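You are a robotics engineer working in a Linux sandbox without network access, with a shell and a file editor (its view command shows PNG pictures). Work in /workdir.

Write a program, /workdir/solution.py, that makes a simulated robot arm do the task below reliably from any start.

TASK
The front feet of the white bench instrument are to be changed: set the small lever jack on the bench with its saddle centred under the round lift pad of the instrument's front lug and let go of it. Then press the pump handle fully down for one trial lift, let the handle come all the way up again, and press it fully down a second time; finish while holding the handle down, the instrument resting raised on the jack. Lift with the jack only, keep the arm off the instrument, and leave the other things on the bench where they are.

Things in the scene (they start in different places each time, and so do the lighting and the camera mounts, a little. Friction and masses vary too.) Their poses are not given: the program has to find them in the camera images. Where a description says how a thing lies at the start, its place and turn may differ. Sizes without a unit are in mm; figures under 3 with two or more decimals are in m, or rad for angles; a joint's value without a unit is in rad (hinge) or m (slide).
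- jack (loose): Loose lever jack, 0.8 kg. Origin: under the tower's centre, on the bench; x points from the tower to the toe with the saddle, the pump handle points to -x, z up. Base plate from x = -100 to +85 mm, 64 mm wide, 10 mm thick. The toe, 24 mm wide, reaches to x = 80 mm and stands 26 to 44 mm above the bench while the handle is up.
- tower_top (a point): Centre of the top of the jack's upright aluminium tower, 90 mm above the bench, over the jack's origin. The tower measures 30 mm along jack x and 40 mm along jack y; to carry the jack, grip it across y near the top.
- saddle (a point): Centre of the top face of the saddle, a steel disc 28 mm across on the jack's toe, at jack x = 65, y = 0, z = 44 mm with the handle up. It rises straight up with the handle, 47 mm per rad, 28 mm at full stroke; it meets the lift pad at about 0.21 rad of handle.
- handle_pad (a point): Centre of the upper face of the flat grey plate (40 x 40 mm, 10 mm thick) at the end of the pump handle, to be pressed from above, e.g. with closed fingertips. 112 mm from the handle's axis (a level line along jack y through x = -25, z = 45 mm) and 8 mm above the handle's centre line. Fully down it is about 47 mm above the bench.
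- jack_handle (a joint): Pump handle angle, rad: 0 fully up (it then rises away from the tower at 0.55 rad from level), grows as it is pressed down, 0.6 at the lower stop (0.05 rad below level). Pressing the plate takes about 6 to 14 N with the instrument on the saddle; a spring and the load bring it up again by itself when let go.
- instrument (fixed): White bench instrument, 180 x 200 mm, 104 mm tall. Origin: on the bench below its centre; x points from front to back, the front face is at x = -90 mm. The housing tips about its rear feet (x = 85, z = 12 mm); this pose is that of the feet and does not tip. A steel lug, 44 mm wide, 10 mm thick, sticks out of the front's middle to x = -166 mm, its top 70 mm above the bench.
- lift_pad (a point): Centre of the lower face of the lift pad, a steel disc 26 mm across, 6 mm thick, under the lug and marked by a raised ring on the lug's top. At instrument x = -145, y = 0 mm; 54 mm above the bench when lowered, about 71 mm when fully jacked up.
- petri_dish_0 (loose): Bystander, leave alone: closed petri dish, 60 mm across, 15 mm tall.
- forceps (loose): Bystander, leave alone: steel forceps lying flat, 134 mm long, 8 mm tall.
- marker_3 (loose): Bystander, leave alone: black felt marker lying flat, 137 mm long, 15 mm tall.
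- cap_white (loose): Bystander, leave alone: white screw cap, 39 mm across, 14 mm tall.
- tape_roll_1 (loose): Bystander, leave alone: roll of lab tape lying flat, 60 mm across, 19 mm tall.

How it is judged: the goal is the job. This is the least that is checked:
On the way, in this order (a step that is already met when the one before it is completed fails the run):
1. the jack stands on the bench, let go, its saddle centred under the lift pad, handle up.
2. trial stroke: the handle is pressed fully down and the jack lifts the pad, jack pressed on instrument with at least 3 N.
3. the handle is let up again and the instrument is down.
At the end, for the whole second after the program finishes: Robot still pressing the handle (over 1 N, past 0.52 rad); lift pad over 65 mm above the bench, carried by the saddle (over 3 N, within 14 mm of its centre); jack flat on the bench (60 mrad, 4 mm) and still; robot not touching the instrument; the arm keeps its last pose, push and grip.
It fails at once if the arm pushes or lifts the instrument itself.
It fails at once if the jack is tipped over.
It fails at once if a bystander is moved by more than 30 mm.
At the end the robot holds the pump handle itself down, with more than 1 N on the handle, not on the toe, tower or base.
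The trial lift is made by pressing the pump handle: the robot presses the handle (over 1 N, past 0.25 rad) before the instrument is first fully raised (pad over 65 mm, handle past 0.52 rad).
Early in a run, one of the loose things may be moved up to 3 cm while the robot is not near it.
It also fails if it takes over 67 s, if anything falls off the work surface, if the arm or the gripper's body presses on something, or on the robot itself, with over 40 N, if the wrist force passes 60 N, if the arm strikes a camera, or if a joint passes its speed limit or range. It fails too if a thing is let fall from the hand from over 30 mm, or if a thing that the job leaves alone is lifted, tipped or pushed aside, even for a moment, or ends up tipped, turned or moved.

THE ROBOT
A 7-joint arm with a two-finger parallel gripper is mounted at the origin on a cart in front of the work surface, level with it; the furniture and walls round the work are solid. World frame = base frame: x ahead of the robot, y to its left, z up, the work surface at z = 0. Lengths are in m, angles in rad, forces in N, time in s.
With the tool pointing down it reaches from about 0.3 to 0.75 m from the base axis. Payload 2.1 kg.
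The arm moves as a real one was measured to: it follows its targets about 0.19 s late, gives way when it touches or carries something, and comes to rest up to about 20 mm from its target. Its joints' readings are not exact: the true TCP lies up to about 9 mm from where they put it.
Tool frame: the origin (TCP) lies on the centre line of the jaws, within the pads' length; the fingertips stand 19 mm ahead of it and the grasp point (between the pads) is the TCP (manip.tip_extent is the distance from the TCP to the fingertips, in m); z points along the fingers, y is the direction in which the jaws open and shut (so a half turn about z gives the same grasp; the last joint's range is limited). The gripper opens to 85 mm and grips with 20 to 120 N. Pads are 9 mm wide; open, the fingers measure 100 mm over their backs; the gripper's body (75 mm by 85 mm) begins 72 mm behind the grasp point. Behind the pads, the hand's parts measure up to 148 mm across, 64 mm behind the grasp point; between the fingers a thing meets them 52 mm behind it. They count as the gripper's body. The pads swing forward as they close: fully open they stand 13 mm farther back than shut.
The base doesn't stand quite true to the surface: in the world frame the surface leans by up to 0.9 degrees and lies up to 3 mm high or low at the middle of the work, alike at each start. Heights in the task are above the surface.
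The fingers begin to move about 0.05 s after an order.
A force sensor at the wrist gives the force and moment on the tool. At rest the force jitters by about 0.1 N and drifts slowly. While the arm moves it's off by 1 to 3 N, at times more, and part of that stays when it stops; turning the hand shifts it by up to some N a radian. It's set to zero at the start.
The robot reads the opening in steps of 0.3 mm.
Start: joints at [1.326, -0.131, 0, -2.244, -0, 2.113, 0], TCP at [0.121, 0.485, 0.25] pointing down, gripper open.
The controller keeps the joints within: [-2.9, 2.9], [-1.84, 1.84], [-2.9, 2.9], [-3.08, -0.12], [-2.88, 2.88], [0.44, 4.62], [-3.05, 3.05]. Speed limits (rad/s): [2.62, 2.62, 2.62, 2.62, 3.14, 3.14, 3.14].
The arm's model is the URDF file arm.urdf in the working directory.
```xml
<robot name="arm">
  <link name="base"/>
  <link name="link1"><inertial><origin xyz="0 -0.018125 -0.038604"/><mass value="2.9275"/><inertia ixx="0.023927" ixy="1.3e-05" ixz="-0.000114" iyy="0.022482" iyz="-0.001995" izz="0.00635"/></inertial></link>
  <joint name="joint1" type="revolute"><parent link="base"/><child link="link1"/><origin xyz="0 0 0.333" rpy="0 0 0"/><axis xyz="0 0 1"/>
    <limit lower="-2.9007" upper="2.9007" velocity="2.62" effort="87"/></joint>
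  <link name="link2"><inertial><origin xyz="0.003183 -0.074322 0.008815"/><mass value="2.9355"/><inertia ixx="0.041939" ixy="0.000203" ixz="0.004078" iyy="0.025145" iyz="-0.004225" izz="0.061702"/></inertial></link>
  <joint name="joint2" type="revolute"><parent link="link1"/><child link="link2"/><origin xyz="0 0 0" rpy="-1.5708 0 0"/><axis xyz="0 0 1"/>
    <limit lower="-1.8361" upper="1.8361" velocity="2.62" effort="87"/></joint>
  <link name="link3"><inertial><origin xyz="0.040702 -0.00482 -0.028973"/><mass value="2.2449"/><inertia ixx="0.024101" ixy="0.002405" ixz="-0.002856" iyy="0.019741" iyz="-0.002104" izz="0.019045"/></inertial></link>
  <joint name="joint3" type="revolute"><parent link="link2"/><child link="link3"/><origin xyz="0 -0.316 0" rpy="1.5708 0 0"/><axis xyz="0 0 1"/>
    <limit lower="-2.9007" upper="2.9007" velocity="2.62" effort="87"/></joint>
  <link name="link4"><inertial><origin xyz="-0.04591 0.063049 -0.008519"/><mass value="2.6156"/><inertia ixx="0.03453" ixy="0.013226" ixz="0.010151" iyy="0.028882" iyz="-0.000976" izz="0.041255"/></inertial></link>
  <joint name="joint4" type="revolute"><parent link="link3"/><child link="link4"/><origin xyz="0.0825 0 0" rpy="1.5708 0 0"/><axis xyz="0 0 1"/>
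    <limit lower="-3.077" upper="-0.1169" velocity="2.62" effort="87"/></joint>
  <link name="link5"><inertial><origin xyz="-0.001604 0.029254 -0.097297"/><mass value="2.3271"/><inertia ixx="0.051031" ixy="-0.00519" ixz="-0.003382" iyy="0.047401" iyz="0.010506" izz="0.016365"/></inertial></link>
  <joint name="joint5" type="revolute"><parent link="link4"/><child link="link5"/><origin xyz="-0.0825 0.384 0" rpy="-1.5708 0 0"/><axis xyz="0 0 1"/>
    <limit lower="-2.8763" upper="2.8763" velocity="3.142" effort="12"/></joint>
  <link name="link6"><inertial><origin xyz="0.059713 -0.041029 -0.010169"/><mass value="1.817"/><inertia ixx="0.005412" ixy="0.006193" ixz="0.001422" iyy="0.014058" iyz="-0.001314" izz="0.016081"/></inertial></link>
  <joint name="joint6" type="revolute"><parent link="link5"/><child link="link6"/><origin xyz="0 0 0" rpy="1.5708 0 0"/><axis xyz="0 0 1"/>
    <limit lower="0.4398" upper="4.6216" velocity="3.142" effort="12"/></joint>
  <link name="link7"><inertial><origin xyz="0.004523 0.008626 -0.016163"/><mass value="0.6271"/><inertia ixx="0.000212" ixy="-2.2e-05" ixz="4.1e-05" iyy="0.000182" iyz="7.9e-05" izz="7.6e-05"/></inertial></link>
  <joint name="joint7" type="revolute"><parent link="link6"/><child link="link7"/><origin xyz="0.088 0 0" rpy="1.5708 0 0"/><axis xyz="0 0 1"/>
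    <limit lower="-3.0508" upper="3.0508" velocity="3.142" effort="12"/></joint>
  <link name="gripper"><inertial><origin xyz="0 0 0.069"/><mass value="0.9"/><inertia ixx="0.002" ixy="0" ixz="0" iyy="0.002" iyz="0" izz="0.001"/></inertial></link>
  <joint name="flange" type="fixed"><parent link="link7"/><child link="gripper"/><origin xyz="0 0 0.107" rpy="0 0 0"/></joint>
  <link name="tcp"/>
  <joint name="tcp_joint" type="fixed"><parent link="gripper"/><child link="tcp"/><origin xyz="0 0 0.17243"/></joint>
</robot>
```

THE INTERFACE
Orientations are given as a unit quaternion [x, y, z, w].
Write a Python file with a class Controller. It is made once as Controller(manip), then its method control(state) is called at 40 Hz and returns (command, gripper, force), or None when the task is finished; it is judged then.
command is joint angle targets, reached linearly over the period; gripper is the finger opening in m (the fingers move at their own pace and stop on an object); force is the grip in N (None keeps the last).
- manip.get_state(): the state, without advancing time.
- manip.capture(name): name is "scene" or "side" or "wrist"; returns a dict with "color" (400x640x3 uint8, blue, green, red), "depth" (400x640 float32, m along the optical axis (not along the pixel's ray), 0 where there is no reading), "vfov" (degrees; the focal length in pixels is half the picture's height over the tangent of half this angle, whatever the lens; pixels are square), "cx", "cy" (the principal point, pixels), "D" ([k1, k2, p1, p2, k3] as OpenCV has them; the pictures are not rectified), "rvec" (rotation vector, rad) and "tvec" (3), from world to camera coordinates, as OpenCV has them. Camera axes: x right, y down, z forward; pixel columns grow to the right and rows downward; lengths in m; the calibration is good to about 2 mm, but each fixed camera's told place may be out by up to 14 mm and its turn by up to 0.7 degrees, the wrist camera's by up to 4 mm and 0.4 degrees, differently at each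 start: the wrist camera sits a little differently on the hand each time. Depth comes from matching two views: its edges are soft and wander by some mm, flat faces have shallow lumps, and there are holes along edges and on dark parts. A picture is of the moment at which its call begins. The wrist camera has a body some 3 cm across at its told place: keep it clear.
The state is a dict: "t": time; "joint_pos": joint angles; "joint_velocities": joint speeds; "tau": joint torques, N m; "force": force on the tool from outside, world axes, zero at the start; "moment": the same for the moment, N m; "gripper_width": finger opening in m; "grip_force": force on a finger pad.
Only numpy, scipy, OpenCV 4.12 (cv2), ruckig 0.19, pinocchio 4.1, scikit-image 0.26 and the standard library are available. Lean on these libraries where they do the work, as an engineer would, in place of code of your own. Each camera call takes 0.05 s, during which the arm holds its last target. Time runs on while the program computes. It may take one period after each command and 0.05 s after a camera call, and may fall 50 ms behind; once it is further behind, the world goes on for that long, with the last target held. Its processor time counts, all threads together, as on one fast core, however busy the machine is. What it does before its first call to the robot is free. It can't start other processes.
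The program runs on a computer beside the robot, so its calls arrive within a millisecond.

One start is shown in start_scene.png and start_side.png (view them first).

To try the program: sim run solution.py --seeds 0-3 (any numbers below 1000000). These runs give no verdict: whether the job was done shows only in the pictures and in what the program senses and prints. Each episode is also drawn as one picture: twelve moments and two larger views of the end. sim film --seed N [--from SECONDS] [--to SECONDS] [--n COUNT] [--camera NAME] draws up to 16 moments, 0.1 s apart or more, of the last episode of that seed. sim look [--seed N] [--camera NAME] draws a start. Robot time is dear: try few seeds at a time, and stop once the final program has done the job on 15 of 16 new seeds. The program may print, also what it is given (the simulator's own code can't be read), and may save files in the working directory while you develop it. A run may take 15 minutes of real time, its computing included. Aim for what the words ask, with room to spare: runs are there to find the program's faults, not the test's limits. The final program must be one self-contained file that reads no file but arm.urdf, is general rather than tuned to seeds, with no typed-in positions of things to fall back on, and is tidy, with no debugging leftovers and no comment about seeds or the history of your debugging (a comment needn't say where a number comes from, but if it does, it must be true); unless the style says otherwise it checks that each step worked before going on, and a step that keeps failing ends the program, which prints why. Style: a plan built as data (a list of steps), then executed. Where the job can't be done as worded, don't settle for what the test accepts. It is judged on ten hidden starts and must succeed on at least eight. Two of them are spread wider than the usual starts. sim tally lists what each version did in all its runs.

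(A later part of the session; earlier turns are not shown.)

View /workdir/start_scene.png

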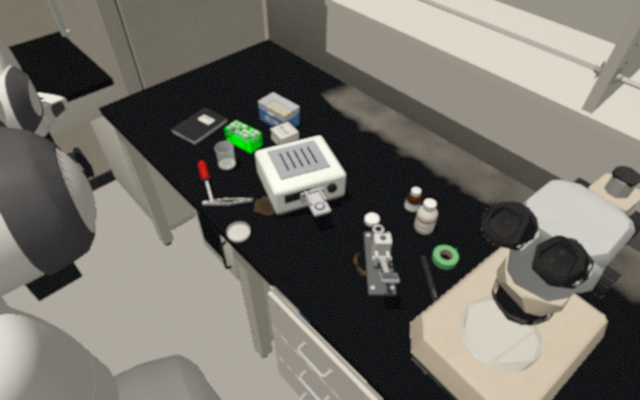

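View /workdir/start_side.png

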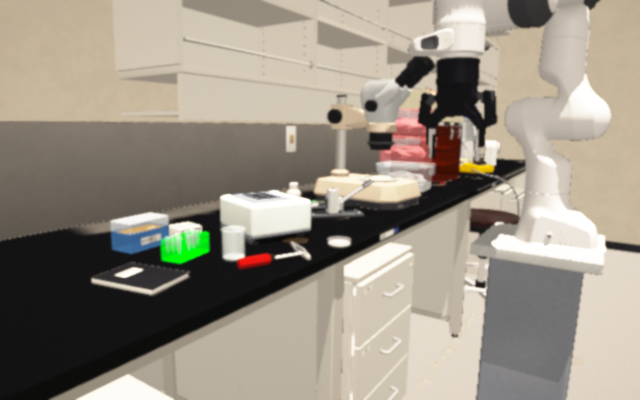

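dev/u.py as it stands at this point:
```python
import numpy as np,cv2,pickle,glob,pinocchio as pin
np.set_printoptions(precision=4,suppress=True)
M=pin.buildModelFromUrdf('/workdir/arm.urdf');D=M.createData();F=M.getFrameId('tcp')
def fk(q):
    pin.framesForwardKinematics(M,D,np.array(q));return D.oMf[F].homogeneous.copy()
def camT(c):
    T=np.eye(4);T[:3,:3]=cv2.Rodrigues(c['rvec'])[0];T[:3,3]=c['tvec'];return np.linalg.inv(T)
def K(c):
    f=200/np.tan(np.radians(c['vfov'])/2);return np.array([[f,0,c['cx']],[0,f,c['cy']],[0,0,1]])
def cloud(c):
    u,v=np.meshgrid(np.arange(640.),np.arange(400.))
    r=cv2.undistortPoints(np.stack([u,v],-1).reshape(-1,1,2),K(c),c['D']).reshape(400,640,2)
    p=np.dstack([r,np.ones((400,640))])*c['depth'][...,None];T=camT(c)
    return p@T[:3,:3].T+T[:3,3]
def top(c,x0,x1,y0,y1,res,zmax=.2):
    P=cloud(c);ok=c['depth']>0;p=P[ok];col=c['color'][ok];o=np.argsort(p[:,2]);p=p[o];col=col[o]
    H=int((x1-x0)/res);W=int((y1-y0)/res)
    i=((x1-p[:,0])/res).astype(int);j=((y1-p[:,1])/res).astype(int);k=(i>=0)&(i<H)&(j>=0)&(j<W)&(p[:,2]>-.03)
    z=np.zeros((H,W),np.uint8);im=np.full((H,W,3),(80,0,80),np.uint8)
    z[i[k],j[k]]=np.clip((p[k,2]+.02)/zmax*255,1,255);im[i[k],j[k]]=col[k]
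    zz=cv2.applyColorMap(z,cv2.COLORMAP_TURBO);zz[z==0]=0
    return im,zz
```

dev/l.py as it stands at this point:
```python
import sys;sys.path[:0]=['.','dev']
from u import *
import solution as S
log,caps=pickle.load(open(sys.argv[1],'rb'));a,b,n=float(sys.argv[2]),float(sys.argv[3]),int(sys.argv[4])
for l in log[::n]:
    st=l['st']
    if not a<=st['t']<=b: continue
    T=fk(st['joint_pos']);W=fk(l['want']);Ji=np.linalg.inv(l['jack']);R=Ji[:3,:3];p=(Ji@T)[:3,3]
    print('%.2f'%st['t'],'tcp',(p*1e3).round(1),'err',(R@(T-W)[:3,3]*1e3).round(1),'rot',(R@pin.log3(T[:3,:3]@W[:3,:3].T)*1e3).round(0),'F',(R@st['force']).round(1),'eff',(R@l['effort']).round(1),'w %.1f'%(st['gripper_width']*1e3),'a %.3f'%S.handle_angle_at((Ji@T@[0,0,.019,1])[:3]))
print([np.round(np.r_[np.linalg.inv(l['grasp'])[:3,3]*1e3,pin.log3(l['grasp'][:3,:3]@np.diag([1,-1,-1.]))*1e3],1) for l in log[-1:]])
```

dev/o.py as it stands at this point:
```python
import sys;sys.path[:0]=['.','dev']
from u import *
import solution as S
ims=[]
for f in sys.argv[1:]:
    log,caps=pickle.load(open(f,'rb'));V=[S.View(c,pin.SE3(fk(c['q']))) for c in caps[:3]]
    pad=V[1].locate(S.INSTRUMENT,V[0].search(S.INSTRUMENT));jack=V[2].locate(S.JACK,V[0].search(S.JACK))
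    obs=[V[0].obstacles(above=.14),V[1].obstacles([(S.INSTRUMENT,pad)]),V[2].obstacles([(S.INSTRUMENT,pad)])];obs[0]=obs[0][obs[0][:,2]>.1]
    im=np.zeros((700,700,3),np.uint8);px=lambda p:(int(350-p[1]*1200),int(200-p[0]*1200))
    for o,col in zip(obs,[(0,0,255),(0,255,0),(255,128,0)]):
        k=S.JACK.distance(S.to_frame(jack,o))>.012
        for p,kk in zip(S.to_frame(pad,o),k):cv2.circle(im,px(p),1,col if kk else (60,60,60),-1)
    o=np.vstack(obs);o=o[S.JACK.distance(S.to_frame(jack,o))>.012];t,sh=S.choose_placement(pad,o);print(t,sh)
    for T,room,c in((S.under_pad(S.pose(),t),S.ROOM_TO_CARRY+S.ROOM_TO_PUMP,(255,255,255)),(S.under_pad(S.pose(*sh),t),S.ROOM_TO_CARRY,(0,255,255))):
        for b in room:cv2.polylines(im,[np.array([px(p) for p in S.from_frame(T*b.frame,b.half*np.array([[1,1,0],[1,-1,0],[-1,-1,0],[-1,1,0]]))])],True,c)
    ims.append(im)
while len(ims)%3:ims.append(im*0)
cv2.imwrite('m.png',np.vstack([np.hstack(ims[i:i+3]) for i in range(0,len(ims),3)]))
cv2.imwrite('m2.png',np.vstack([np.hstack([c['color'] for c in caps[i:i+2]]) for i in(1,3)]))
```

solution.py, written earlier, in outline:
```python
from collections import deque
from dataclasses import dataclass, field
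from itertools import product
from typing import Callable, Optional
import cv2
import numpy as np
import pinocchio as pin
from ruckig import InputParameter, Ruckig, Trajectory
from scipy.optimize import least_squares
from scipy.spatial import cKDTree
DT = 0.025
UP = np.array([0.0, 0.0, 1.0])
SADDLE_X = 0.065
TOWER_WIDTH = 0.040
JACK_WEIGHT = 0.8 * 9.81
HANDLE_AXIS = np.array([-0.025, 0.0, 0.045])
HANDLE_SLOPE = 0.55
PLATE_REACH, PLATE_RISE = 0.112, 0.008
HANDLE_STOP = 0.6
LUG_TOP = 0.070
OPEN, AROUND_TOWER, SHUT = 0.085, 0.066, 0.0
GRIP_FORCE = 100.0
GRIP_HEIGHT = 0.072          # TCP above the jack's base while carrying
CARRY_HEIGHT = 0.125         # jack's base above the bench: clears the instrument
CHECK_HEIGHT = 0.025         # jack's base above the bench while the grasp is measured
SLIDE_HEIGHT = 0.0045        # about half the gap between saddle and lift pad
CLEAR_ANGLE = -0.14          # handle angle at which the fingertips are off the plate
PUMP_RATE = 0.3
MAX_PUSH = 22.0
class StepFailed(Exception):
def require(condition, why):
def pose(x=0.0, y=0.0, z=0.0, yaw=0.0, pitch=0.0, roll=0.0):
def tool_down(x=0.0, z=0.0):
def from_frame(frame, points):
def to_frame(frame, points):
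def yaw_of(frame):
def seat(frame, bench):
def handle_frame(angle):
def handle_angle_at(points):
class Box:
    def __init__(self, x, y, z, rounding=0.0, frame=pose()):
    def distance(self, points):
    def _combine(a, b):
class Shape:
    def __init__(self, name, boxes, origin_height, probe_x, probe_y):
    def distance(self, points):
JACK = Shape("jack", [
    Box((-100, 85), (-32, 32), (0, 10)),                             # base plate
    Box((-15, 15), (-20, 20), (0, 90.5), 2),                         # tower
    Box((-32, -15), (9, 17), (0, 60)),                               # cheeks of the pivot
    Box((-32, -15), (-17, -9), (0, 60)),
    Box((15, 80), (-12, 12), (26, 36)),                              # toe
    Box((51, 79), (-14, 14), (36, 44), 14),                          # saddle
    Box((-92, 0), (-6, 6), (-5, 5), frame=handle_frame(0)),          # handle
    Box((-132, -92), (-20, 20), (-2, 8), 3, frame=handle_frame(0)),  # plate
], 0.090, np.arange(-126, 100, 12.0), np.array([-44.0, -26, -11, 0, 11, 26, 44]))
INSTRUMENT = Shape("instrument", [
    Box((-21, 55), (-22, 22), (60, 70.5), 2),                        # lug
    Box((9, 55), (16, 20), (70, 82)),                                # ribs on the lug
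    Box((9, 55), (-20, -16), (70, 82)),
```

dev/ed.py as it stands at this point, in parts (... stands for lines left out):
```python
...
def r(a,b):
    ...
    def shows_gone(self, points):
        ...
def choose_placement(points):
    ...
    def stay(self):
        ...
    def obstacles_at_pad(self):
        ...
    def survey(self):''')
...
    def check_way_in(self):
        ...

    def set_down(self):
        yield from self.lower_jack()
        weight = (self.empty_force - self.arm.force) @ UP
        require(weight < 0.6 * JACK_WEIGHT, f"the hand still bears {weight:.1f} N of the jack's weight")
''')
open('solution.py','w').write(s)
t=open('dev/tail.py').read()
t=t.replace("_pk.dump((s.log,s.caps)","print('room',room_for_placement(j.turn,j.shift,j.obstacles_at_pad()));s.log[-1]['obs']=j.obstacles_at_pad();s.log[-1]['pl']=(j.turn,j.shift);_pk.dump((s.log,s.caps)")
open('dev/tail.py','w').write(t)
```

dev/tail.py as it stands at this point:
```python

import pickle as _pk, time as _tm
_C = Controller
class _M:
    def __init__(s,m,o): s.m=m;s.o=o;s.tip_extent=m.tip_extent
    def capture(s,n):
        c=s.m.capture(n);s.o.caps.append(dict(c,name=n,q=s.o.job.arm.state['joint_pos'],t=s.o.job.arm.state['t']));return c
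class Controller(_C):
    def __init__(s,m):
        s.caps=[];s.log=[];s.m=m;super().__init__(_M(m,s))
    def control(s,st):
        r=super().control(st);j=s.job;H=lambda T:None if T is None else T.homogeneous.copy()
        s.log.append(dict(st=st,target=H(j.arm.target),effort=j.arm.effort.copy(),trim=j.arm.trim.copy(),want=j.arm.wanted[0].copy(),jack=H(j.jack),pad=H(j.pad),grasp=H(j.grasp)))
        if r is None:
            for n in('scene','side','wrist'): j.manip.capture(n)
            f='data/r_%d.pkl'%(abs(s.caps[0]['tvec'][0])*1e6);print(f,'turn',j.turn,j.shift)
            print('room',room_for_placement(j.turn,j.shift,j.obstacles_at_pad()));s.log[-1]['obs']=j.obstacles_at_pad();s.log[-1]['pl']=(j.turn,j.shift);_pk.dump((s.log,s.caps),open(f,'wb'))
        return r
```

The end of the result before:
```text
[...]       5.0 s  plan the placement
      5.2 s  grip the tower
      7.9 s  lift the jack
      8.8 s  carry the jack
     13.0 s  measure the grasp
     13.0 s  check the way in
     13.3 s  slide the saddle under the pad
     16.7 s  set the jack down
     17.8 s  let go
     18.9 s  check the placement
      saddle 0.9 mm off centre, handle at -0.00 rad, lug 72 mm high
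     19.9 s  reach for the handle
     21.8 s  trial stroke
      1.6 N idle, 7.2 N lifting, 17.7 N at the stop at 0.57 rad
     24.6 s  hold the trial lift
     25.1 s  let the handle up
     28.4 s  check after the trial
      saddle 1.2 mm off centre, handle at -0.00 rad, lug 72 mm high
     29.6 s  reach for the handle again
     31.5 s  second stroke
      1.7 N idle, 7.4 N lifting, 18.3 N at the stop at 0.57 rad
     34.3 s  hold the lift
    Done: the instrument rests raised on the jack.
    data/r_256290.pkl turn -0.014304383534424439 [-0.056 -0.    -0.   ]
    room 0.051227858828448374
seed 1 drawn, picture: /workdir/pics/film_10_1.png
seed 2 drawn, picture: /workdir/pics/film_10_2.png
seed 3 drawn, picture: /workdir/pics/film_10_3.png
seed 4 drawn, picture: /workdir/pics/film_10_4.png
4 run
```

```bash
cd /workdir; cat > dev/v.py <<'E'
import sys;sys.path[:0]=['.','dev']
from u import *
import solution as S
def ortho(c,T,z,half=.02,res=.00025):
    g=np.arange(-half,half+1e-9,res);X,Y=np.meshgrid(g,g);P=S.from_frame(T,np.c_[X.ravel(),Y.ravel(),np.full(X.size,z)])
    uv=cv2.projectPoints(P,c['rvec'],c['tvec'],K(c),c['D'])[0].reshape(len(g),len(g),2).astype(np.float32)
    return cv2.remap(cv2.cvtColor(c['color'],cv2.COLOR_BGR2GRAY),uv[...,0],uv[...,1],cv2.INTER_LINEAR)
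def mark(c,T,z,r0,r1):
    im=ortho(c,T,z,.024);g=np.arange(-60,61)*.25;R=np.hypot(*np.meshgrid(g,g));t=(~((R>=r0)&(R<=r1))).astype(np.float32);m=(R<r1+2.5).astype(np.float32)
    s=np.nan_to_num(cv2.matchTemplate(im.astype(np.float32),t,cv2.TM_CCOEFF_NORMED,mask=m));i,j=np.unravel_index(s.argmax(),s.shape);n=(s.shape[0]-1)/2
    return T.act(np.array([(j-n)*.00025,(i-n)*.00025,z])),s.max()
tiles=[]
for f in sys.argv[1:]:
    log,caps=pickle.load(open(f,'rb'));J=pin.SE3(log[-1]['jack']);Pd=pin.SE3(log[-1]['pad']);c=caps[-4]
    a,s1=mark(c,J,.0925,0,8);b,s2=mark(c,Pd,.073,9,13);d=S.to_frame(J,b)-S.to_frame(J,a)-[.065,0,0]
    # housing's front edge height, side camera, first against last is not available: use the scene-independent bench plane
    v=S.View(caps[-2],pin.SE3(fk(caps[-2]['q'])));p=v.points_in(S.seat(Pd,v.bench));k=(abs(p[:,1])<.08)&(p[:,2]>.085)&(p[:,2]<.135)
    fr=np.percentile(p[k&(p[:,0]>.065)&(p[:,0]<.105),2],50);
    t=np.array([l['st']['t'] for l in log]);F=np.array([l['st']['force'] for l in log]);w=np.array([l['st']['gripper_width'] for l in log]);ef=np.array([l['effort'][2] for l in log])
    held=(ef>7.7)&(w<.045);free=(w>.05)
    q=np.array([l['st']['joint_pos'] for l in log]);tc=np.array([fk(x)[:3,3] for x in q])
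    print(f,'colour off %s mm (%.2f %.2f)'%((d[:2]*1e3).round(1),s1,s2),'housing front top %.0f'%(fr*1e3),'free %.1f'%np.linalg.norm(F[free],axis=1).max(),'held xy %.1f z %.1f..%.1f'%(np.hypot(*F[held,:2].T).max(),F[held,2].min(),F[held,2].max()),'end',F[-1].round(1),'ymin %.3f'%tc[:,1].min(),'T %.1f'%t[-1])
    A=caps[0]['color'];B=caps[-3]['color'];tiles.append(np.hstack([np.dstack([cv2.cvtColor(A,6),cv2.cvtColor(B,6),cv2.cvtColor(B,6)])[100:340,180:500],cv2.resize(caps[-2]['color'][160:280,200:420],(440,240),interpolation=cv2.INTER_CUBIC),caps[-1]['color'][130:370,190:430]]))
if len(tiles)%2:tiles.append(tiles[0]*0)
cv2.imwrite('m.png',np.vstack([np.hstack(tiles[i:i+2]) for i in range(0,len(tiles),2)]))
E
python3 dev/v.py data/r_263700.pkl data/r_255366.pkl data/r_269867.pkl data/r_256290.pkl
```

View /workdir/m.png

View /workdir/pics/film_10_3.png

```text
data/r_263700.pkl colour off [0.5 1. ] mm (0.93 0.80) housing front top 114 free 2.1 held xy 1.9 z -10.6..-3.1 end [-5.  -0.5 17.8] ymin 0.055 T 36.2
Traceback (most recent call last):
  File "/workdir/dev/v.py", line 18, in <module>
    fr=np.percentile(p[k&(p[:,0]>.065)&(p[:,0]<.105),2],50);
IndexError: index -1 is out of bounds for axis 0 with size 0
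```

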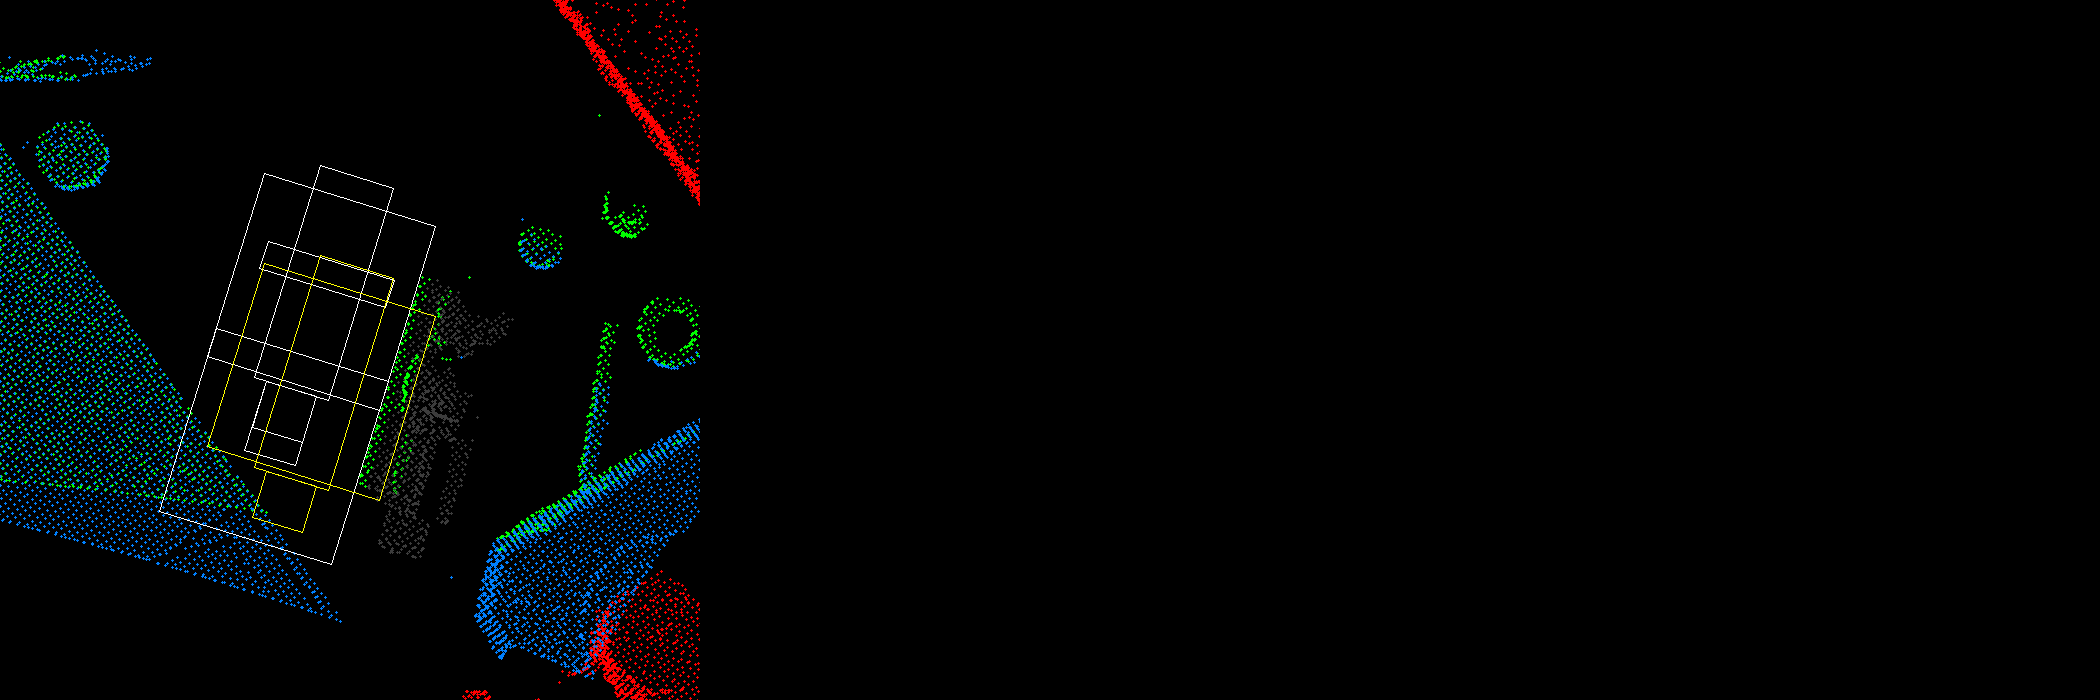

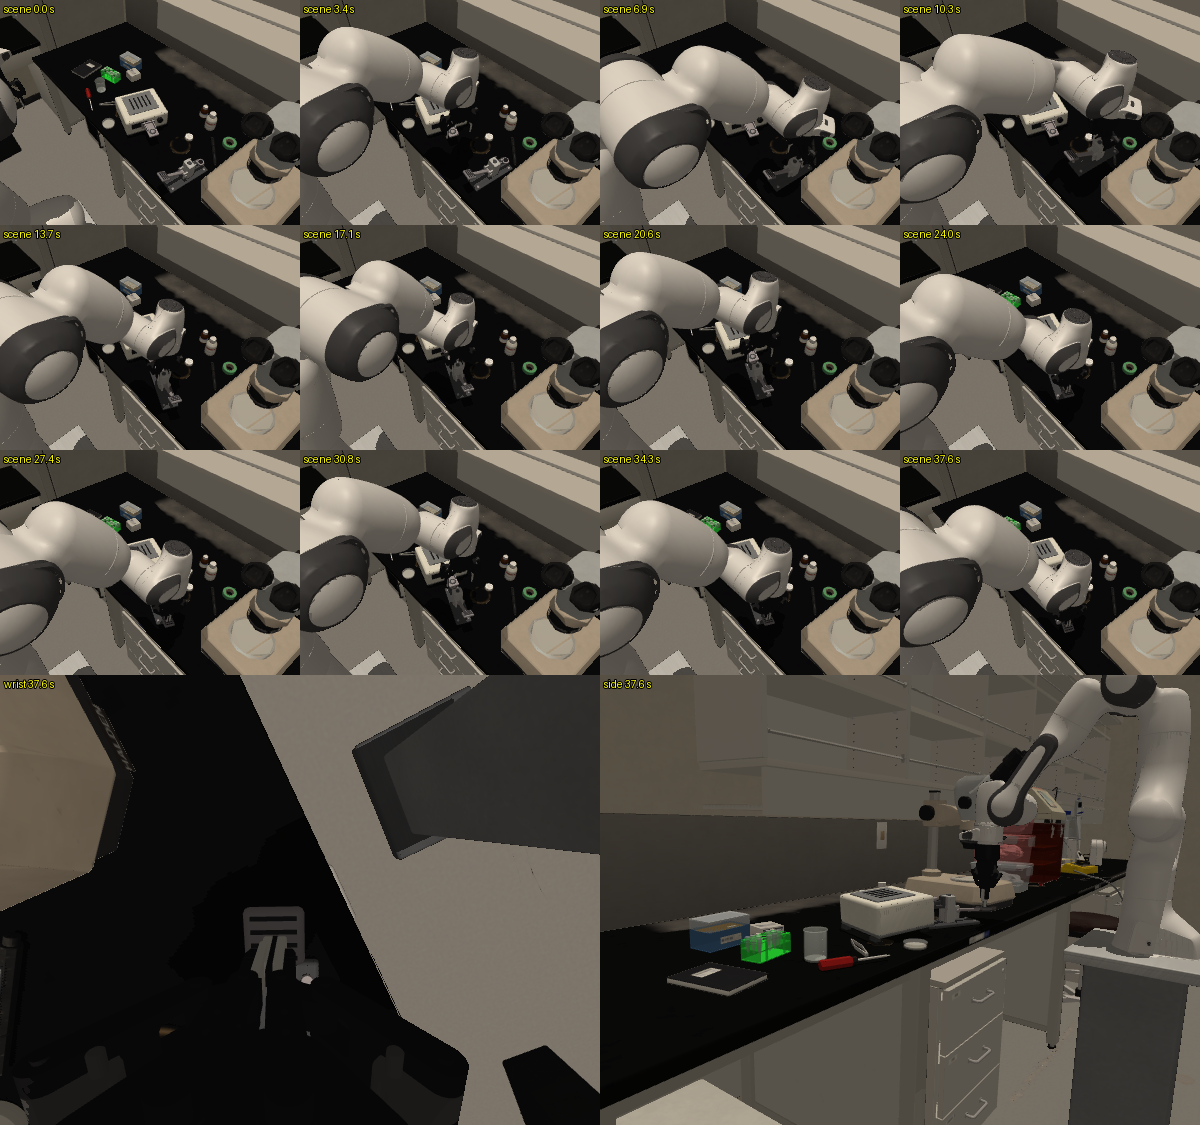

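```bash
cd /workdir; python3 - <<'E'
s=open('dev/v.py').read()
s=s.replace("fr=np.percentile(p[k&(p[:,0]>.065)&(p[:,0]<.105),2],50);","""def tp(c):
        v=S.View(c,pin.SE3(fk(c['q'])));p=S.to_frame(Pd,S.from_frame(v.bench,v.points));k=(abs(p[:,1])<.11)&(p[:,0]>.03)&(p[:,0]<.24)&(p[:,2]>.05)&(p[:,2]<.15);return np.percentile(p[k,2],99.5)
    fr=tp(caps[-2])-(tp(log[-1]['side0']) if 'side0' in log[-1] else 0)""").replace("housing front top","housing rise")
open('dev/v.py','w').write(s)
t=open('dev/tail.py').read()
t=t.replace("        r=super().control(st)","        if not s.log: s.side0=dict(s.m.capture('side'),q=st['joint_pos'])\n        r=super().control(st)").replace("s.log[-1]['obs']=","s.log[-1]['side0']=s.side0;s.log[-1]['obs']=")
open('dev/tail.py','w').write(t)
E
python3 dev/v.py data/r_263700.pkl data/r_255366.pkl data/r_269867.pkl data/r_256290.pkl
cat > dev/fault.py <<'E'

def _once(fn):
    done=[]
    def step(job):
        if not done: done.append(1);fn(job)
        yield
    return step
def _before(name,fn): PLAN.insert([s.name for s in PLAN].index(name),Step("INJECT "+name,_once(fn)))
def _a(j): j.jack=j.jack*pose(0.02,0.004)
def _b(j): j.pad=j.pad*pose(0.004,0.005)
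def _c(j): j.obstacles=np.vstack([j.obstacles,from_frame(under_pad(j.pad,j.turn),np.array([[-.09,.03,.01]]))])
E
(cat solution.py dev/fault.py; echo '_before("grip the tower",_a);_before("slide the saddle under the pad",_b)'; cat dev/tail.py) > f1.py
(cat solution.py dev/fault.py; echo '_before("check the way in",_c)'; cat dev/tail.py) > f2.py
sim run f1.py --seeds 5; sim run f2.py --seeds 31
```

View /workdir/m.png

```text
data/r_263700.pkl colour off [0.5 1. ] mm (0.93 0.80) housing rise 105 free 2.1 held xy 1.9 z -10.6..-3.1 end [-5.  -0.5 17.8] ymin 0.055 T 36.2
data/r_255366.pkl colour off [0.6 0.1] mm (0.89 0.65) housing rise 104 free 1.9 held xy 1.4 z -10.6..-3.9 end [-3.9  0.1 18.5] ymin 0.026 T 35.8
data/r_269867.pkl colour off [0.6 1. ] mm (0.95 0.75) housing rise 121 free 1.9 held xy 1.4 z -10.3..-4.3 end [-4.5  0.  18.8] ymin -0.050 T 36.2
data/r_256290.pkl colour off [0.4 0.4] mm (0.94 0.73) housing rise 96 free 1.7 held xy 4.8 z -9.3..6.2 end [-3.8  2.  19. ] ymin 0.007 T 34.9
seed 5: ran (52.12 s, 1.62 s of it while the program computed)
  peaks (forces smoothed over 0.04 s; joint_speed as a share of its limit): {'wrist_N': 25.42, 'joint_speed': 0.26}
  printed:
      0.0 s  survey the bench
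      0.1 s  find the lift pad
      3.0 s  find the jack
      5.1 s  plan the placement
      5.4 s  INJECT grip the tower
      5.4 s  grip the tower
      failed: the jack is no longer where it was seen
      8.4 s  find the jack
      9.5 s  plan the placement
      9.8 s  INJECT grip the tower
      9.8 s  grip the tower
     12.3 s  lift the jack
     13.3 s  carry the jack
     17.4 s  measure the grasp
     17.4 s  check the way in
     17.6 s  INJECT slide the saddle under the pad
     17.7 s  slide the saddle under the pad
     21.5 s  set the jack down
     22.6 s  let go
     23.8 s  check the placement
      saddle 4.5 mm off centre, handle at -0.00 rad, lug 72 mm high
      failed: the saddle is not centred under the pad
     24.7 s  grip the tower
     28.4 s  lift the jack
     29.3 s  carry the jack
     29.3 s  measure the grasp
     29.3 s  check the way in
     29.6 s  INJECT slide the saddle under the pad
     29.6 s  slide the saddle under the pad
     32.4 s  set the jack down
     33.6 s  let go
     34.7 s  check the placement
      saddle 2.9 mm off centre, handle at -0.01 rad, lug 72 mm high
     35.6 s  reach for the handle
     37.6 s  trial stroke
      1.8 N idle, 8.6 N lifting, 20.3 N at the stop at 0.57 rad
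     40.4 s  hold the trial lift
     40.8 s  let the handle up
     44.1 s  check after the trial
      saddle 3.4 mm off centre, handle at -0.00 rad, lug 72 mm high
     45.3 s  reach for the handle again
     47.3 s  second stroke
      2.1 N idle, 8.5 N lifting, 20.8 N at the stop at 0.57 rad
     50.1 s  hold the lift
    Done: the instrument rests raised on the jack.
    data/r_247387.pkl turn -0.2799393612478916 [-0.072 -0.    -0.   ]
    room 0.020549029841583844
seed 5 drawn, picture: /workdir/pics/film_11_5.png
1 run
seed 31: ran (14.29 s, 0.84 s of it while the program computed)
  peaks (forces smoothed over 0.04 s; joint_speed as a share of its limit): {'wrist_N': 8.55, 'joint_speed': 0.24}
  printed:
      0.0 s  survey the bench
      0.1 s  find the lift pad
      2.8 s  find the jack
      4.6 s  plan the placement
      4.9 s  grip the tower
      7.4 s  lift the jack
      8.3 s  carry the jack
     12.5 s  measure the grasp
     12.5 s  INJECT check the way in
     12.7 s  check the way in
      failed: something is in the jack's way
    Giving up: there is no room for the jack in front of the instrument
    data/r_262845.pkl turn 0.0 [-0.056 -0.    -0.   ]
    room -0.027238599313785132
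seed 31 drawn, picture: /workdir/pics/film_12_31.png
1 run
```

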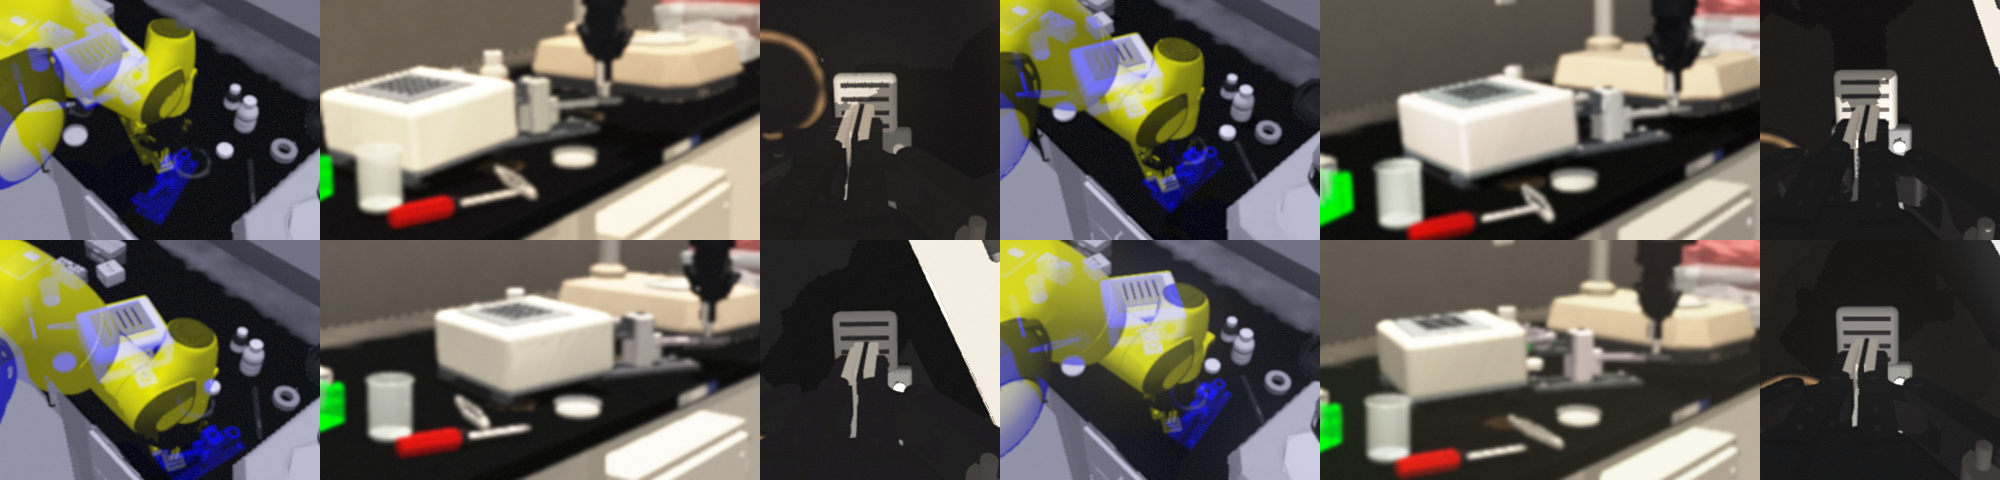

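```bash
cd /workdir; python3 dev/l.py data/r_256290.pkl 7.3 9.2 3; python3 dev/l.py data/r_256290.pkl 16.5 18.3 3;echo; python3 dev/l.py data/r_247387.pkl 27.5 34 6; python3 dev/v.py data/r_247387.pkl
cat > dev/o.py <<'E'
import sys;sys.path[:0]=['.','dev']
from u import *
import solution as S
ims=[]
for f in sys.argv[1:]:
    log,caps=pickle.load(open(f,'rb'));t,sh=log[-1]['pl']
    im=np.zeros((500,500,3),np.uint8);px=lambda p:(int(250-p[1]*1000),int(130-p[0]*1000))
    for p in log[-1]['obs']:cv2.circle(im,px(p),1,(0,0,255) if p[2]>.12 else (0,255,0) if p[2]>.03 else (255,128,0),-1)
    for T,room,c in((S.under_pad(S.pose(),t),S.ROOM_TO_CARRY[:1]+S.ROOM_TO_PUMP[:2],(255,255,255)),(S.under_pad(S.pose(*sh),t),S.ROOM_TO_CARRY[:1],(0,255,255))):
        for b in room:cv2.polylines(im,[np.array([px(p) for p in S.from_frame(T*b.frame,b.half*np.array([[1,1,0],[1,-1,0],[-1,-1,0],[-1,1,0]]))])],True,c)
    im[:,0]=im[0]=90;ims.append(im)
while len(ims)%4:ims.append(im*0)
cv2.imwrite('m.png',np.vstack([np.hstack(ims[i:i+4]) for i in range(0,len(ims),4)]))
E
python3 dev/o.py data/r_262845.pkl data/r_247387.pkl data/r_263700.pkl data/r_255366.pkl
```

View /workdir/m.png

```text
7.46 tcp [-2.2 -0.1 71.1] err [ 0.8 -0.1 -0.9] rot [ 0. -1.  1.] F [0.6 0.8 0.1] eff [0. 0. 0.] w 66.0 a -1.949
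7.53 tcp [-2.2 -0.1 71.1] err [ 0.8 -0.1 -0.9] rot [ 0. -1.  1.] F [ 0.4  0.7 -0.1] eff [0. 0. 0.] w 60.2 a -1.949
7.61 tcp [-2.2 -0.1 71.1] err [ 0.8 -0.1 -0.9] rot [ 0. -1.  1.] F [0.4 0.9 0. ] eff [0. 0. 0.] w 48.9 a -1.949
7.68 tcp [-1.8  0.4 71.8] err [ 1.2  0.4 -0.2] rot [ 0. -2.  2.] F [ 1.   0.9 -3.7] eff [0. 0. 0.] w 38.3 a -1.935
7.76 tcp [-2.1  0.4 72. ] err [0.9 0.4 0. ] rot [ 0. -2.  2.] F [0.6 0.5 0.7] eff [0. 0. 0.] w 37.7 a -1.919
7.83 tcp [-2.1  0.4 72. ] err [0.9 0.4 0. ] rot [ 0. -2.  2.] F [ 0.8  0.5 -0.2] eff [0. 0. 0.] w 37.7 a -1.919
7.91 tcp [-2.1  0.4 72. ] err [0.9 0.4 0. ] rot [ 0. -2.  2.] F [ 0.6  0.6 -0.2] eff [ 0.  -0.   0.5] w 37.7 a -1.919
7.98 tcp [-2.1  0.4 72. ] err [0.9 0.4 0. ] rot [ 0. -2.  2.] F [ 0.9  0.8 -0.1] eff [ 0.  -0.   2.1] w 37.7 a -1.919
8.06 tcp [-2.1  0.4 72. ] err [0.9 0.4 0. ] rot [ 0. -2.  2.] F [ 0.9  0.6 -0.3] eff [ 0.  -0.1  3.7] w 37.7 a -1.919
8.13 tcp [-2.1  0.4 72.1] err [0.9 0.4 0.1] rot [ 0. -2.  2.] F [ 1.5  0.7 -2.2] eff [ 0.1 -0.1  5.2] w 37.7 a -1.918
8.21 tcp [-2.1  0.4 72.1] err [0.9 0.4 0.1] rot [ 0. -2.  2.] F [ 1.3  0.9 -3.7] eff [ 0.1 -0.2  6.8] w 37.7 a -1.917
8.28 tcp [-2.1  0.4 72.2] err [0.9 0.4 0.2] rot [ 0. -2.  2.] F [ 0.9  1.  -4.7] eff [ 0.1 -0.2  7.8] w 37.7 a -1.916
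8.36 tcp [-2.   0.4 72.2] err [1.  0.4 0.2] rot [ 0. -2.  2.] F [ 0.5  1.3 -6.2] eff [ 0.1 -0.2  7.8] w 37.7 a -1.915
8.43 tcp [-2.   0.4 72.3] err [ 1.   0.4 -0.1] rot [ 0. -2.  2.] F [ 0.2  1.  -7.5] eff [ 0.1 -0.2  7.8] w 37.7 a -1.912
8.51 tcp [-1.7  0.3 73. ] err [ 1.3  0.3 -0.8] rot [-0. -3.  2.] F [ 0.1  1.2 -7.9] eff [ 0.1 -0.2  7.8] w 37.7 a -1.898
8.58 tcp [-1.3  0.2 74.4] err [ 1.7  0.2 -1. ] rot [-0. -5.  2.] F [ 0.1  0.7 -7.5] eff [ 0.1 -0.2  7.8] w 37.7 a -1.868
8.66 tcp [-1.1  0.2 75.7] err [ 1.9  0.2 -0.7] rot [-0. -6.  2.] F [ 0.4  0.5 -6.9] eff [ 0.1 -0.2  7.8] w 37.7 a -1.833
8.73 tcp [-1.2  0.2 76.2] err [ 1.8  0.2 -0.3] rot [-0. -5.  2.] F [ 0.2  0.6 -7.2] eff [ 0.1 -0.2  7.8] w 37.7 a -1.817
8.81 tcp [-1.3  0.2 76.2] err [ 1.7  0.2 -0.3] rot [-0. -5.  2.] F [ 0.   0.5 -7.4] eff [ 0.1 -0.2  7.8] w 37.7 a -1.813
8.88 tcp [-1.5  0.2 76.1] err [ 1.5  0.2 -0.4] rot [-0. -4.  2.] F [ 0.2  0.7 -7.2] eff [ 0.1 -0.2  7.8] w 37.7 a -1.811
8.96 tcp [-1.6  0.2 76.2] err [ 1.4  0.2 -0.7] rot [-0. -4.  1.] F [ 0.3  0.5 -7.5] eff [ 0.1 -0.2  7.8] w 37.7 a -1.805
9.03 tcp [-1.8  0.2 77. ] err [ 1.2  0.2 -1.7] rot [-0. -4.  1.] F [ 0.4  0.6 -7.9] eff [ 0.1 -0.2  7.8] w 37.7 a -1.779
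9.11 tcp [-1.9  0.1 79.5] err [ 1.1  0.1 -3.2] rot [-0. -3.  1.] F [ 0.1  0.6 -8.1] eff [ 0.1 -0.2  7.8] w 37.7 a -1.708
9.18 tcp [-2.  -0.1 85. ] err [ 1.  -0.1 -5. ] rot [-1. -2.  1.] F [-0.5  1.4 -8.4] eff [ 0.1 -0.2  7.8] w 37.7 a -1.591
[array([-0.2,  0.5, 72.5, -1. , -5.5,  0.6])]
16.53 tcp [56.8  0.5 76.7] err [ 1.  -0.1 -0.3] rot [-1. -1.  0.] F [ 0.   0.4 -7.1] eff [-0.  -0.2  7.8] w 37.7 a -2.341
16.61 tcp [56.8  0.5 76.7] err [ 1.  -0.  -0.3] rot [-1. -1.  0.] F [ 0.1  0.3 -7.1] eff [-0.  -0.2  7.8] w 37.7 a -2.341
16.68 tcp [ 0.8  0.5 76.7] err [ 1.  -0.  -0.3] rot [-1. -1.  0.] F [ 0.3  0.3 -6.9] eff [-0.  -0.2  7.8] w 37.7 a -1.854
16.76 tcp [ 0.8  0.5 76.7] err [ 1.  -0.  -0.3] rot [-1. -1.  0.] F [ 0.2  0.3 -7.1] eff [-0.  -0.2  7.8] w 37.7 a -1.854
16.83 tcp [ 0.6  0.6 76.6] err [0.9 0.1 0.2] rot [-0. -1.  0.] F [ 0.1  0.3 -6.6] eff [-0.  -0.2  7.8] w 37.7 a -1.855
16.91 tcp [ 0.3  0.9 75.9] err [0.6 0.4 0.6] rot [1. 0. 0.] F [-0.1  0.4 -6.9] eff [-0.  -0.2  7.8] w 37.7 a -1.866
16.98 tcp [-0.   1.2 74.9] err [0.2 0.7 0.8] rot [2. 2. 0.] F [-0.1  0.3 -6.8] eff [-0.  -0.2  7.8] w 37.7 a -1.885
17.06 tcp [-0.3  1.6 73.8] err [-0.1  1.   0.8] rot [3. 3. 0.] F [ 0.1  0.4 -7.2] eff [-0.  -0.2  7.8] w 37.7 a -1.908
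17.13 tcp [-0.6  1.8 72.7] err [-0.4  1.3  0.8] rot [4. 4. 0.] F [-2.8  3.7  6.3] eff [-0.  -0.2  7.8] w 37.7 a -1.934
17.21 tcp [-0.4  1.6 72.8] err [-0.2  1.1  1.3] rot [3. 3. 0.] F [ 0.1  0.3 -7.1] eff [-0.  -0.2  7.4] w 37.7 a -1.937
17.28 tcp [-0.4  1.6 72.8] err [-0.2  1.1  1.3] rot [3. 3. 0.] F [ 0.3  0.4 -6.7] eff [-0.  -0.1  6. ] w 37.7 a -1.937
17.36 tcp [-0.4  1.7 72.7] err [-0.2  1.1  1.2] rot [3. 3. 0.] F [-0.1  0.7 -5.2] eff [-0.  -0.1  4.6] w 37.7 a -1.939
17.43 tcp [-0.5  1.7 72.7] err [-0.2  1.1  1.1] rot [3. 3. 0.] F [-0.4  0.9 -3.7] eff [-0.  -0.1  3.2] w 37.7 a -1.940
17.51 tcp [-0.5  1.7 72.6] err [-0.3  1.2  1.1] rot [3. 3. 0.] F [-0.2  0.9 -2. ] eff [-0.  -0.   1.8] w 37.7 a -1.940
17.58 tcp [-0.5  1.7 72.6] err [-0.3  1.2  1.1] rot [3. 4. 0.] F [-0.1  1.  -0.8] eff [-0.  -0.   0.4] w 37.7 a -1.941
17.66 tcp [-0.6  1.8 72.6] err [-0.3  1.2  1. ] rot [4. 4. 0.] F [-0.   1.   0.5] eff [ 0.  0. -1.] w 37.7 a -1.941
17.73 tcp [-0.6  1.8 72.5] err [-0.4  1.3  1. ] rot [4. 4. 0.] F [-0.1  0.9  2.1] eff [ 0.  0. -1.] w 37.7 a -1.942
17.81 tcp [-0.6  1.8 72.5] err [ 0. -0.  0.] rot [-0. -0. -0.] F [-0.   0.9  2.6] eff [0. 0. 0.] w 37.7 a -1.943
17.88 tcp [-0.8  2.  72.2] err [-0.2  0.2 -0.3] rot [0. 0. 0.] F [ 0.5  0.5 -1.6] eff [0. 0. 0.] w 40.1 a -1.949
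17.96 tcp [-1.2  2.4 71. ] err [-0.6  0.5 -1.5] rot [2. 2. 0.] F [ 0.3  0.2 -0.4] eff [0. 0. 0.] w 51.1 a -1.977
18.03 tcp [-1.2  2.4 71. ] err [-0.6  0.5 -1.5] rot [2. 2. 0.] F [0.4 0.3 0.2] eff [0. 0. 0.] w 62.3 a -1.978
18.11 tcp [-1.2  2.4 71. ] err [-0.6  0.5 -1.5] rot [2. 2. 0.] F [0.4 0.1 0.2] eff [0. 0. 0.] w 66.0 a -1.978
18.18 tcp [-1.2  2.4 71. ] err [-0.6  0.5 -1.6] rot [2. 2. 0.] F [0.  0.1 0.2] eff [0. 0. 0.] w 66.0 a -1.977
18.26 tcp [-1.2  2.4 71.2] err [-0.6  0.6 -2.6] rot [2. 2. 0.] F [ 0.2 -0.1 -0.4] eff [0. 0. 0.] w 66.0 a -1.968
[array([-0.2,  0.5, 72.5, -1. , -5.5,  0.6])]

27.53 tcp [-1.9  0.9 71.3] err [ 1.1  0.9 -0.7] rot [ 3. -1. -1.] F [ 0.4 -0.2 -0. ] eff [0. 0. 0.] w 66.0 a -1.951
27.68 tcp [-1.8  0.8 71.4] err [ 1.2  0.8 -0.6] rot [ 3. -2. -1.] F [ 0.1 -0.3  0.2] eff [0. 0. 0.] w 66.0 a -1.947
27.96 tcp [-1.9  0.7 71.7] err [ 1.1  0.7 -0.3] rot [ 2. -2. -0.] F [ 0.2 -0.2 -0.1] eff [0. 0. 0.] w 66.0 a -1.938
28.11 tcp [-1.9  0.7 71.7] err [ 1.1  0.7 -0.3] rot [ 2. -2. -0.] F [ 0.3 -0.3 -0.2] eff [0. 0. 0.] w 45.0 a -1.935
28.26 tcp [-2.3  0.8 72.3] err [0.7 0.8 0.3] rot [ 1. -2.  0.] F [0.6 0.1 0.2] eff [0. 0. 0.] w 37.7 a -1.902
28.41 tcp [-2.3  0.8 72.3] err [0.7 0.8 0.3] rot [ 1. -2.  0.] F [ 0.4 -0.2  0.4] eff [ 0. -0.  1.] w 37.7 a -1.902
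28.56 tcp [-2.3  0.8 72.3] err [0.7 0.8 0.3] rot [ 1. -2.  0.] F [0.5 0.  0.3] eff [ 0.  -0.1  4.2] w 37.7 a -1.902
28.71 tcp [-2.3  0.7 72.4] err [0.7 0.7 0.4] rot [ 1. -2.  0.] F [ 0.9  0.1 -2.9] eff [ 0.  -0.1  7.3] w 37.7 a -1.901
28.86 tcp [-2.2  0.7 72.5] err [0.8 0.7 0.5] rot [ 1. -2.  0.] F [ 0.4 -0.1 -5.7] eff [ 0.  -0.2  7.8] w 37.7 a -1.899
29.01 tcp [-1.7  0.5 74.1] err [ 1.3  0.5 -0.3] rot [ 1. -4.  0.] F [ 0.4 -0.2 -7.4] eff [ 0.  -0.2  7.8] w 37.7 a -1.864
29.16 tcp [-1.5  0.3 77.5] err [1.5 0.3 1. ] rot [-0. -6.  0.] F [ 0.2 -0.  -6.6] eff [ 0.  -0.2  7.8] w 37.7 a -1.775
29.31 tcp [-1.5  0.4 77.6] err [1.3 0.3 1.3] rot [-0. -5.  0.] F [ 0.  -0.2 -6.9] eff [ 0.  -0.2  7.8] w 37.7 a -1.768
29.68 tcp [-1.8  0.4 77.5] err [1.  0.4 1.2] rot [-0. -4.  1.] F [ 0.  -0.1 -6.7] eff [ 0.  -0.2  7.8] w 37.7 a -1.764
29.82 tcp [-1.6  0.2 77.7] err [-0.6  0.5  1.4] rot [-1.  0.  2.] F [-0.3 -0.  -7. ] eff [ 0.  -0.2  7.8] w 37.7 a -1.764
29.98 tcp [-1.  -0.2 78.1] err [-0.9  0.2  1.9] rot [-2.  1.  1.] F [-0.  -0.4 -6.6] eff [ 0.  -0.2  7.8] w 37.7 a -1.768
30.12 tcp [-1.  -0.2 78.2] err [-0.9  0.2  1.9] rot [-2.  1.  1.] F [-0.  -0.2 -7. ] eff [ 0.  -0.2  7.8] w 37.7 a -1.769
30.27 tcp [-1.1 -0.2 78.1] err [-0.9  0.2  1.8] rot [-2.  2.  1.] F [ 0.  -0.3 -6.6] eff [ 0.  -0.2  7.8] w 37.7 a -1.770
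30.43 tcp [-1.1 -0.2 77.8] err [-1.   0.2  1.6] rot [-2.  2.  1.] F [ 0.1 -0.2 -6.7] eff [ 0.  -0.2  7.8] w 37.7 a -1.775
30.57 tcp [-1.1 -0.2 77.4] err [-0.9  0.2  1.2] rot [-2.  2.  1.] F [ 0.3 -0.2 -6.6] eff [ 0.  -0.2  7.8] w 37.7 a -1.786
30.73 tcp [-1.  -0.2 77.1] err [-0.8  0.2  0.8] rot [-2.  1.  1.] F [ 0.2 -0.4 -6.8] eff [ 0.  -0.2  7.8] w 37.7 a -1.798
30.88 tcp [-0.9 -0.2 76.8] err [-0.7  0.1  0.6] rot [-2.  2.  1.] F [ 0.2 -0.3 -6.8] eff [ 0.  -0.2  7.8] w 37.7 a -1.808
31.02 tcp [-1.1 -0.9 76.7] err [0.1 0.2 0.5] rot [-2.  2. -0.] F [ 0.7 -0.1 -6.5] eff [ 0.  -0.2  7.8] w 37.7 a -1.805
31.18 tcp [-2.8 -4.2 76. ] err [ 0.7 -1.4 -0.3] rot [-2.  1. -4.] F [ 0.1 -0.5 -6.8] eff [ 0.  -0.2  7.8] w 37.7 a -1.776
31.32 tcp [-3.6 -5.2 75.5] err [ 0.2 -2.2 -0.7] rot [-2.  2. -4.] F [-0.  -0.1 -6.7] eff [ 0.  -0.2  7.8] w 37.7 a -1.764
31.48 tcp [-3.5 -5.1 75.5] err [ 0.2 -2.1 -0.7] rot [-2.  2. -4.] F [ 0.1 -0.2 -6.8] eff [ 0.  -0.2  7.8] w 37.7 a -1.765
31.62 tcp [-3.5 -5.1 75.5] err [ 0.2 -2.1 -0.7] rot [-2.  2. -3.] F [ 0.1 -0.3 -6.7] eff [ 0.  -0.2  7.8] w 37.7 a -1.765
31.77 tcp [-3.5 -4.9 75.5] err [ 0.2 -1.9 -0.8] rot [-2.  2. -2.] F [-0.2 -0.2 -6.8] eff [ 0.  -0.2  7.8] w 37.7 a -1.767
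31.93 tcp [-3.5 -4.6 75.5] err [ 0.3 -1.6 -0.8] rot [-2.  2. -2.] F [ 0.  -0.  -6.7] eff [ 0.  -0.2  7.8] w 37.7 a -1.769
32.08 tcp [-3.5 -4.2 75.4] err [ 0.3 -1.2 -0.8] rot [-2.  2. -1.] F [-0.2 -0.3 -6.5] eff [ 0.  -0.2  7.8] w 37.7 a -1.769
32.23 tcp [-3.6 -4.  75.6] err [ 0.2 -1.1 -0.7] rot [-1.  2. -1.] F [ 0.  -0.2 -6.5] eff [ 0.  -0.2  7.8] w 37.7 a -1.762
32.38 tcp [-3.7 -3.9 75.8] err [ 0.  -0.9 -0.5] rot [-1.  2. -1.] F [ 0.1 -0.5 -6.8] eff [ 0.  -0.2  7.8] w 37.7 a -1.752
32.52 tcp [-0.3 -1.2 76. ] err [-0.1 -0.9 -0.3] rot [-1.  1. -1.] F [-0.1 -0.2 -6.7] eff [ 0.  -0.2  7.8] w 37.7 a -1.848
32.67 tcp [-0.4 -1.1 75.3] err [-0.2 -0.8  0.8] rot [-1. -0. -1.] F [-0.1 -0.2 -6.5] eff [ 0.  -0.2  7.8] w 37.7 a -1.865
32.83 tcp [-0.5 -1.  74. ] err [-0.4 -0.7  1.8] rot [-1. -0. -1.] F [-0.2 -0.5 -7. ] eff [ 0.  -0.2  7.8] w 37.7 a -1.899
32.98 tcp [-0.2 -1.1 72.7] err [-0.1 -0.7  1.9] rot [-1. -1. -1.] F [ 0.1 -0.1 -5.6] eff [ 0.  -0.1  7.4] w 37.7 a -1.946
33.12 tcp [-0.2 -1.1 72.7] err [-0.1 -0.7  1.9] rot [-1. -1. -1.] F [ 0.2 -0.1 -5.3] eff [ 0.  -0.1  4.6] w 37.7 a -1.946
33.27 tcp [-0.4 -1.  72.3] err [-0.3 -0.6  1.5] rot [-1. -1. -1.] F [ 1.4 -0.7 -2.5] eff [ 0.  -0.   1.8] w 37.7 a -1.956
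33.42 tcp [-0.5 -1.  72.2] err [-0.3 -0.6  1.4] rot [-1. -0. -1.] F [ 1.2 -1.   0.4] eff [-0.  0. -1.] w 37.7 a -1.958
33.58 tcp [-0.5 -1.  72.1] err [-0. -0.  0.] rot [-0. -0.  0.] F [ 0.9 -1.   2.6] eff [0. 0. 0.] w 37.7 a -1.960
33.73 tcp [-1.  -0.8 71.1] err [-0.5  0.2 -1. ] rot [1. 2. 0.] F [ 0.2 -0.5 -0.4] eff [0. 0. 0.] w 51.1 a -1.981
33.88 tcp [-1.  -0.8 71.1] err [-0.5  0.2 -1. ] rot [1. 2. 0.] F [ 0.4 -0.7 -0.1] eff [0. 0. 0.] w 66.0 a -1.980
[array([-0.2, -0.3, 71.8,  0.7, -5. , -6.8])]
data/r_247387.pkl colour off [1.5 2.4] mm (0.94 0.79) housing rise 9 free 2.2 held xy 1.6 z -8.8..-3.2 end [-3.5  0.8 20.8] ymin 0.024 T 50.7
```

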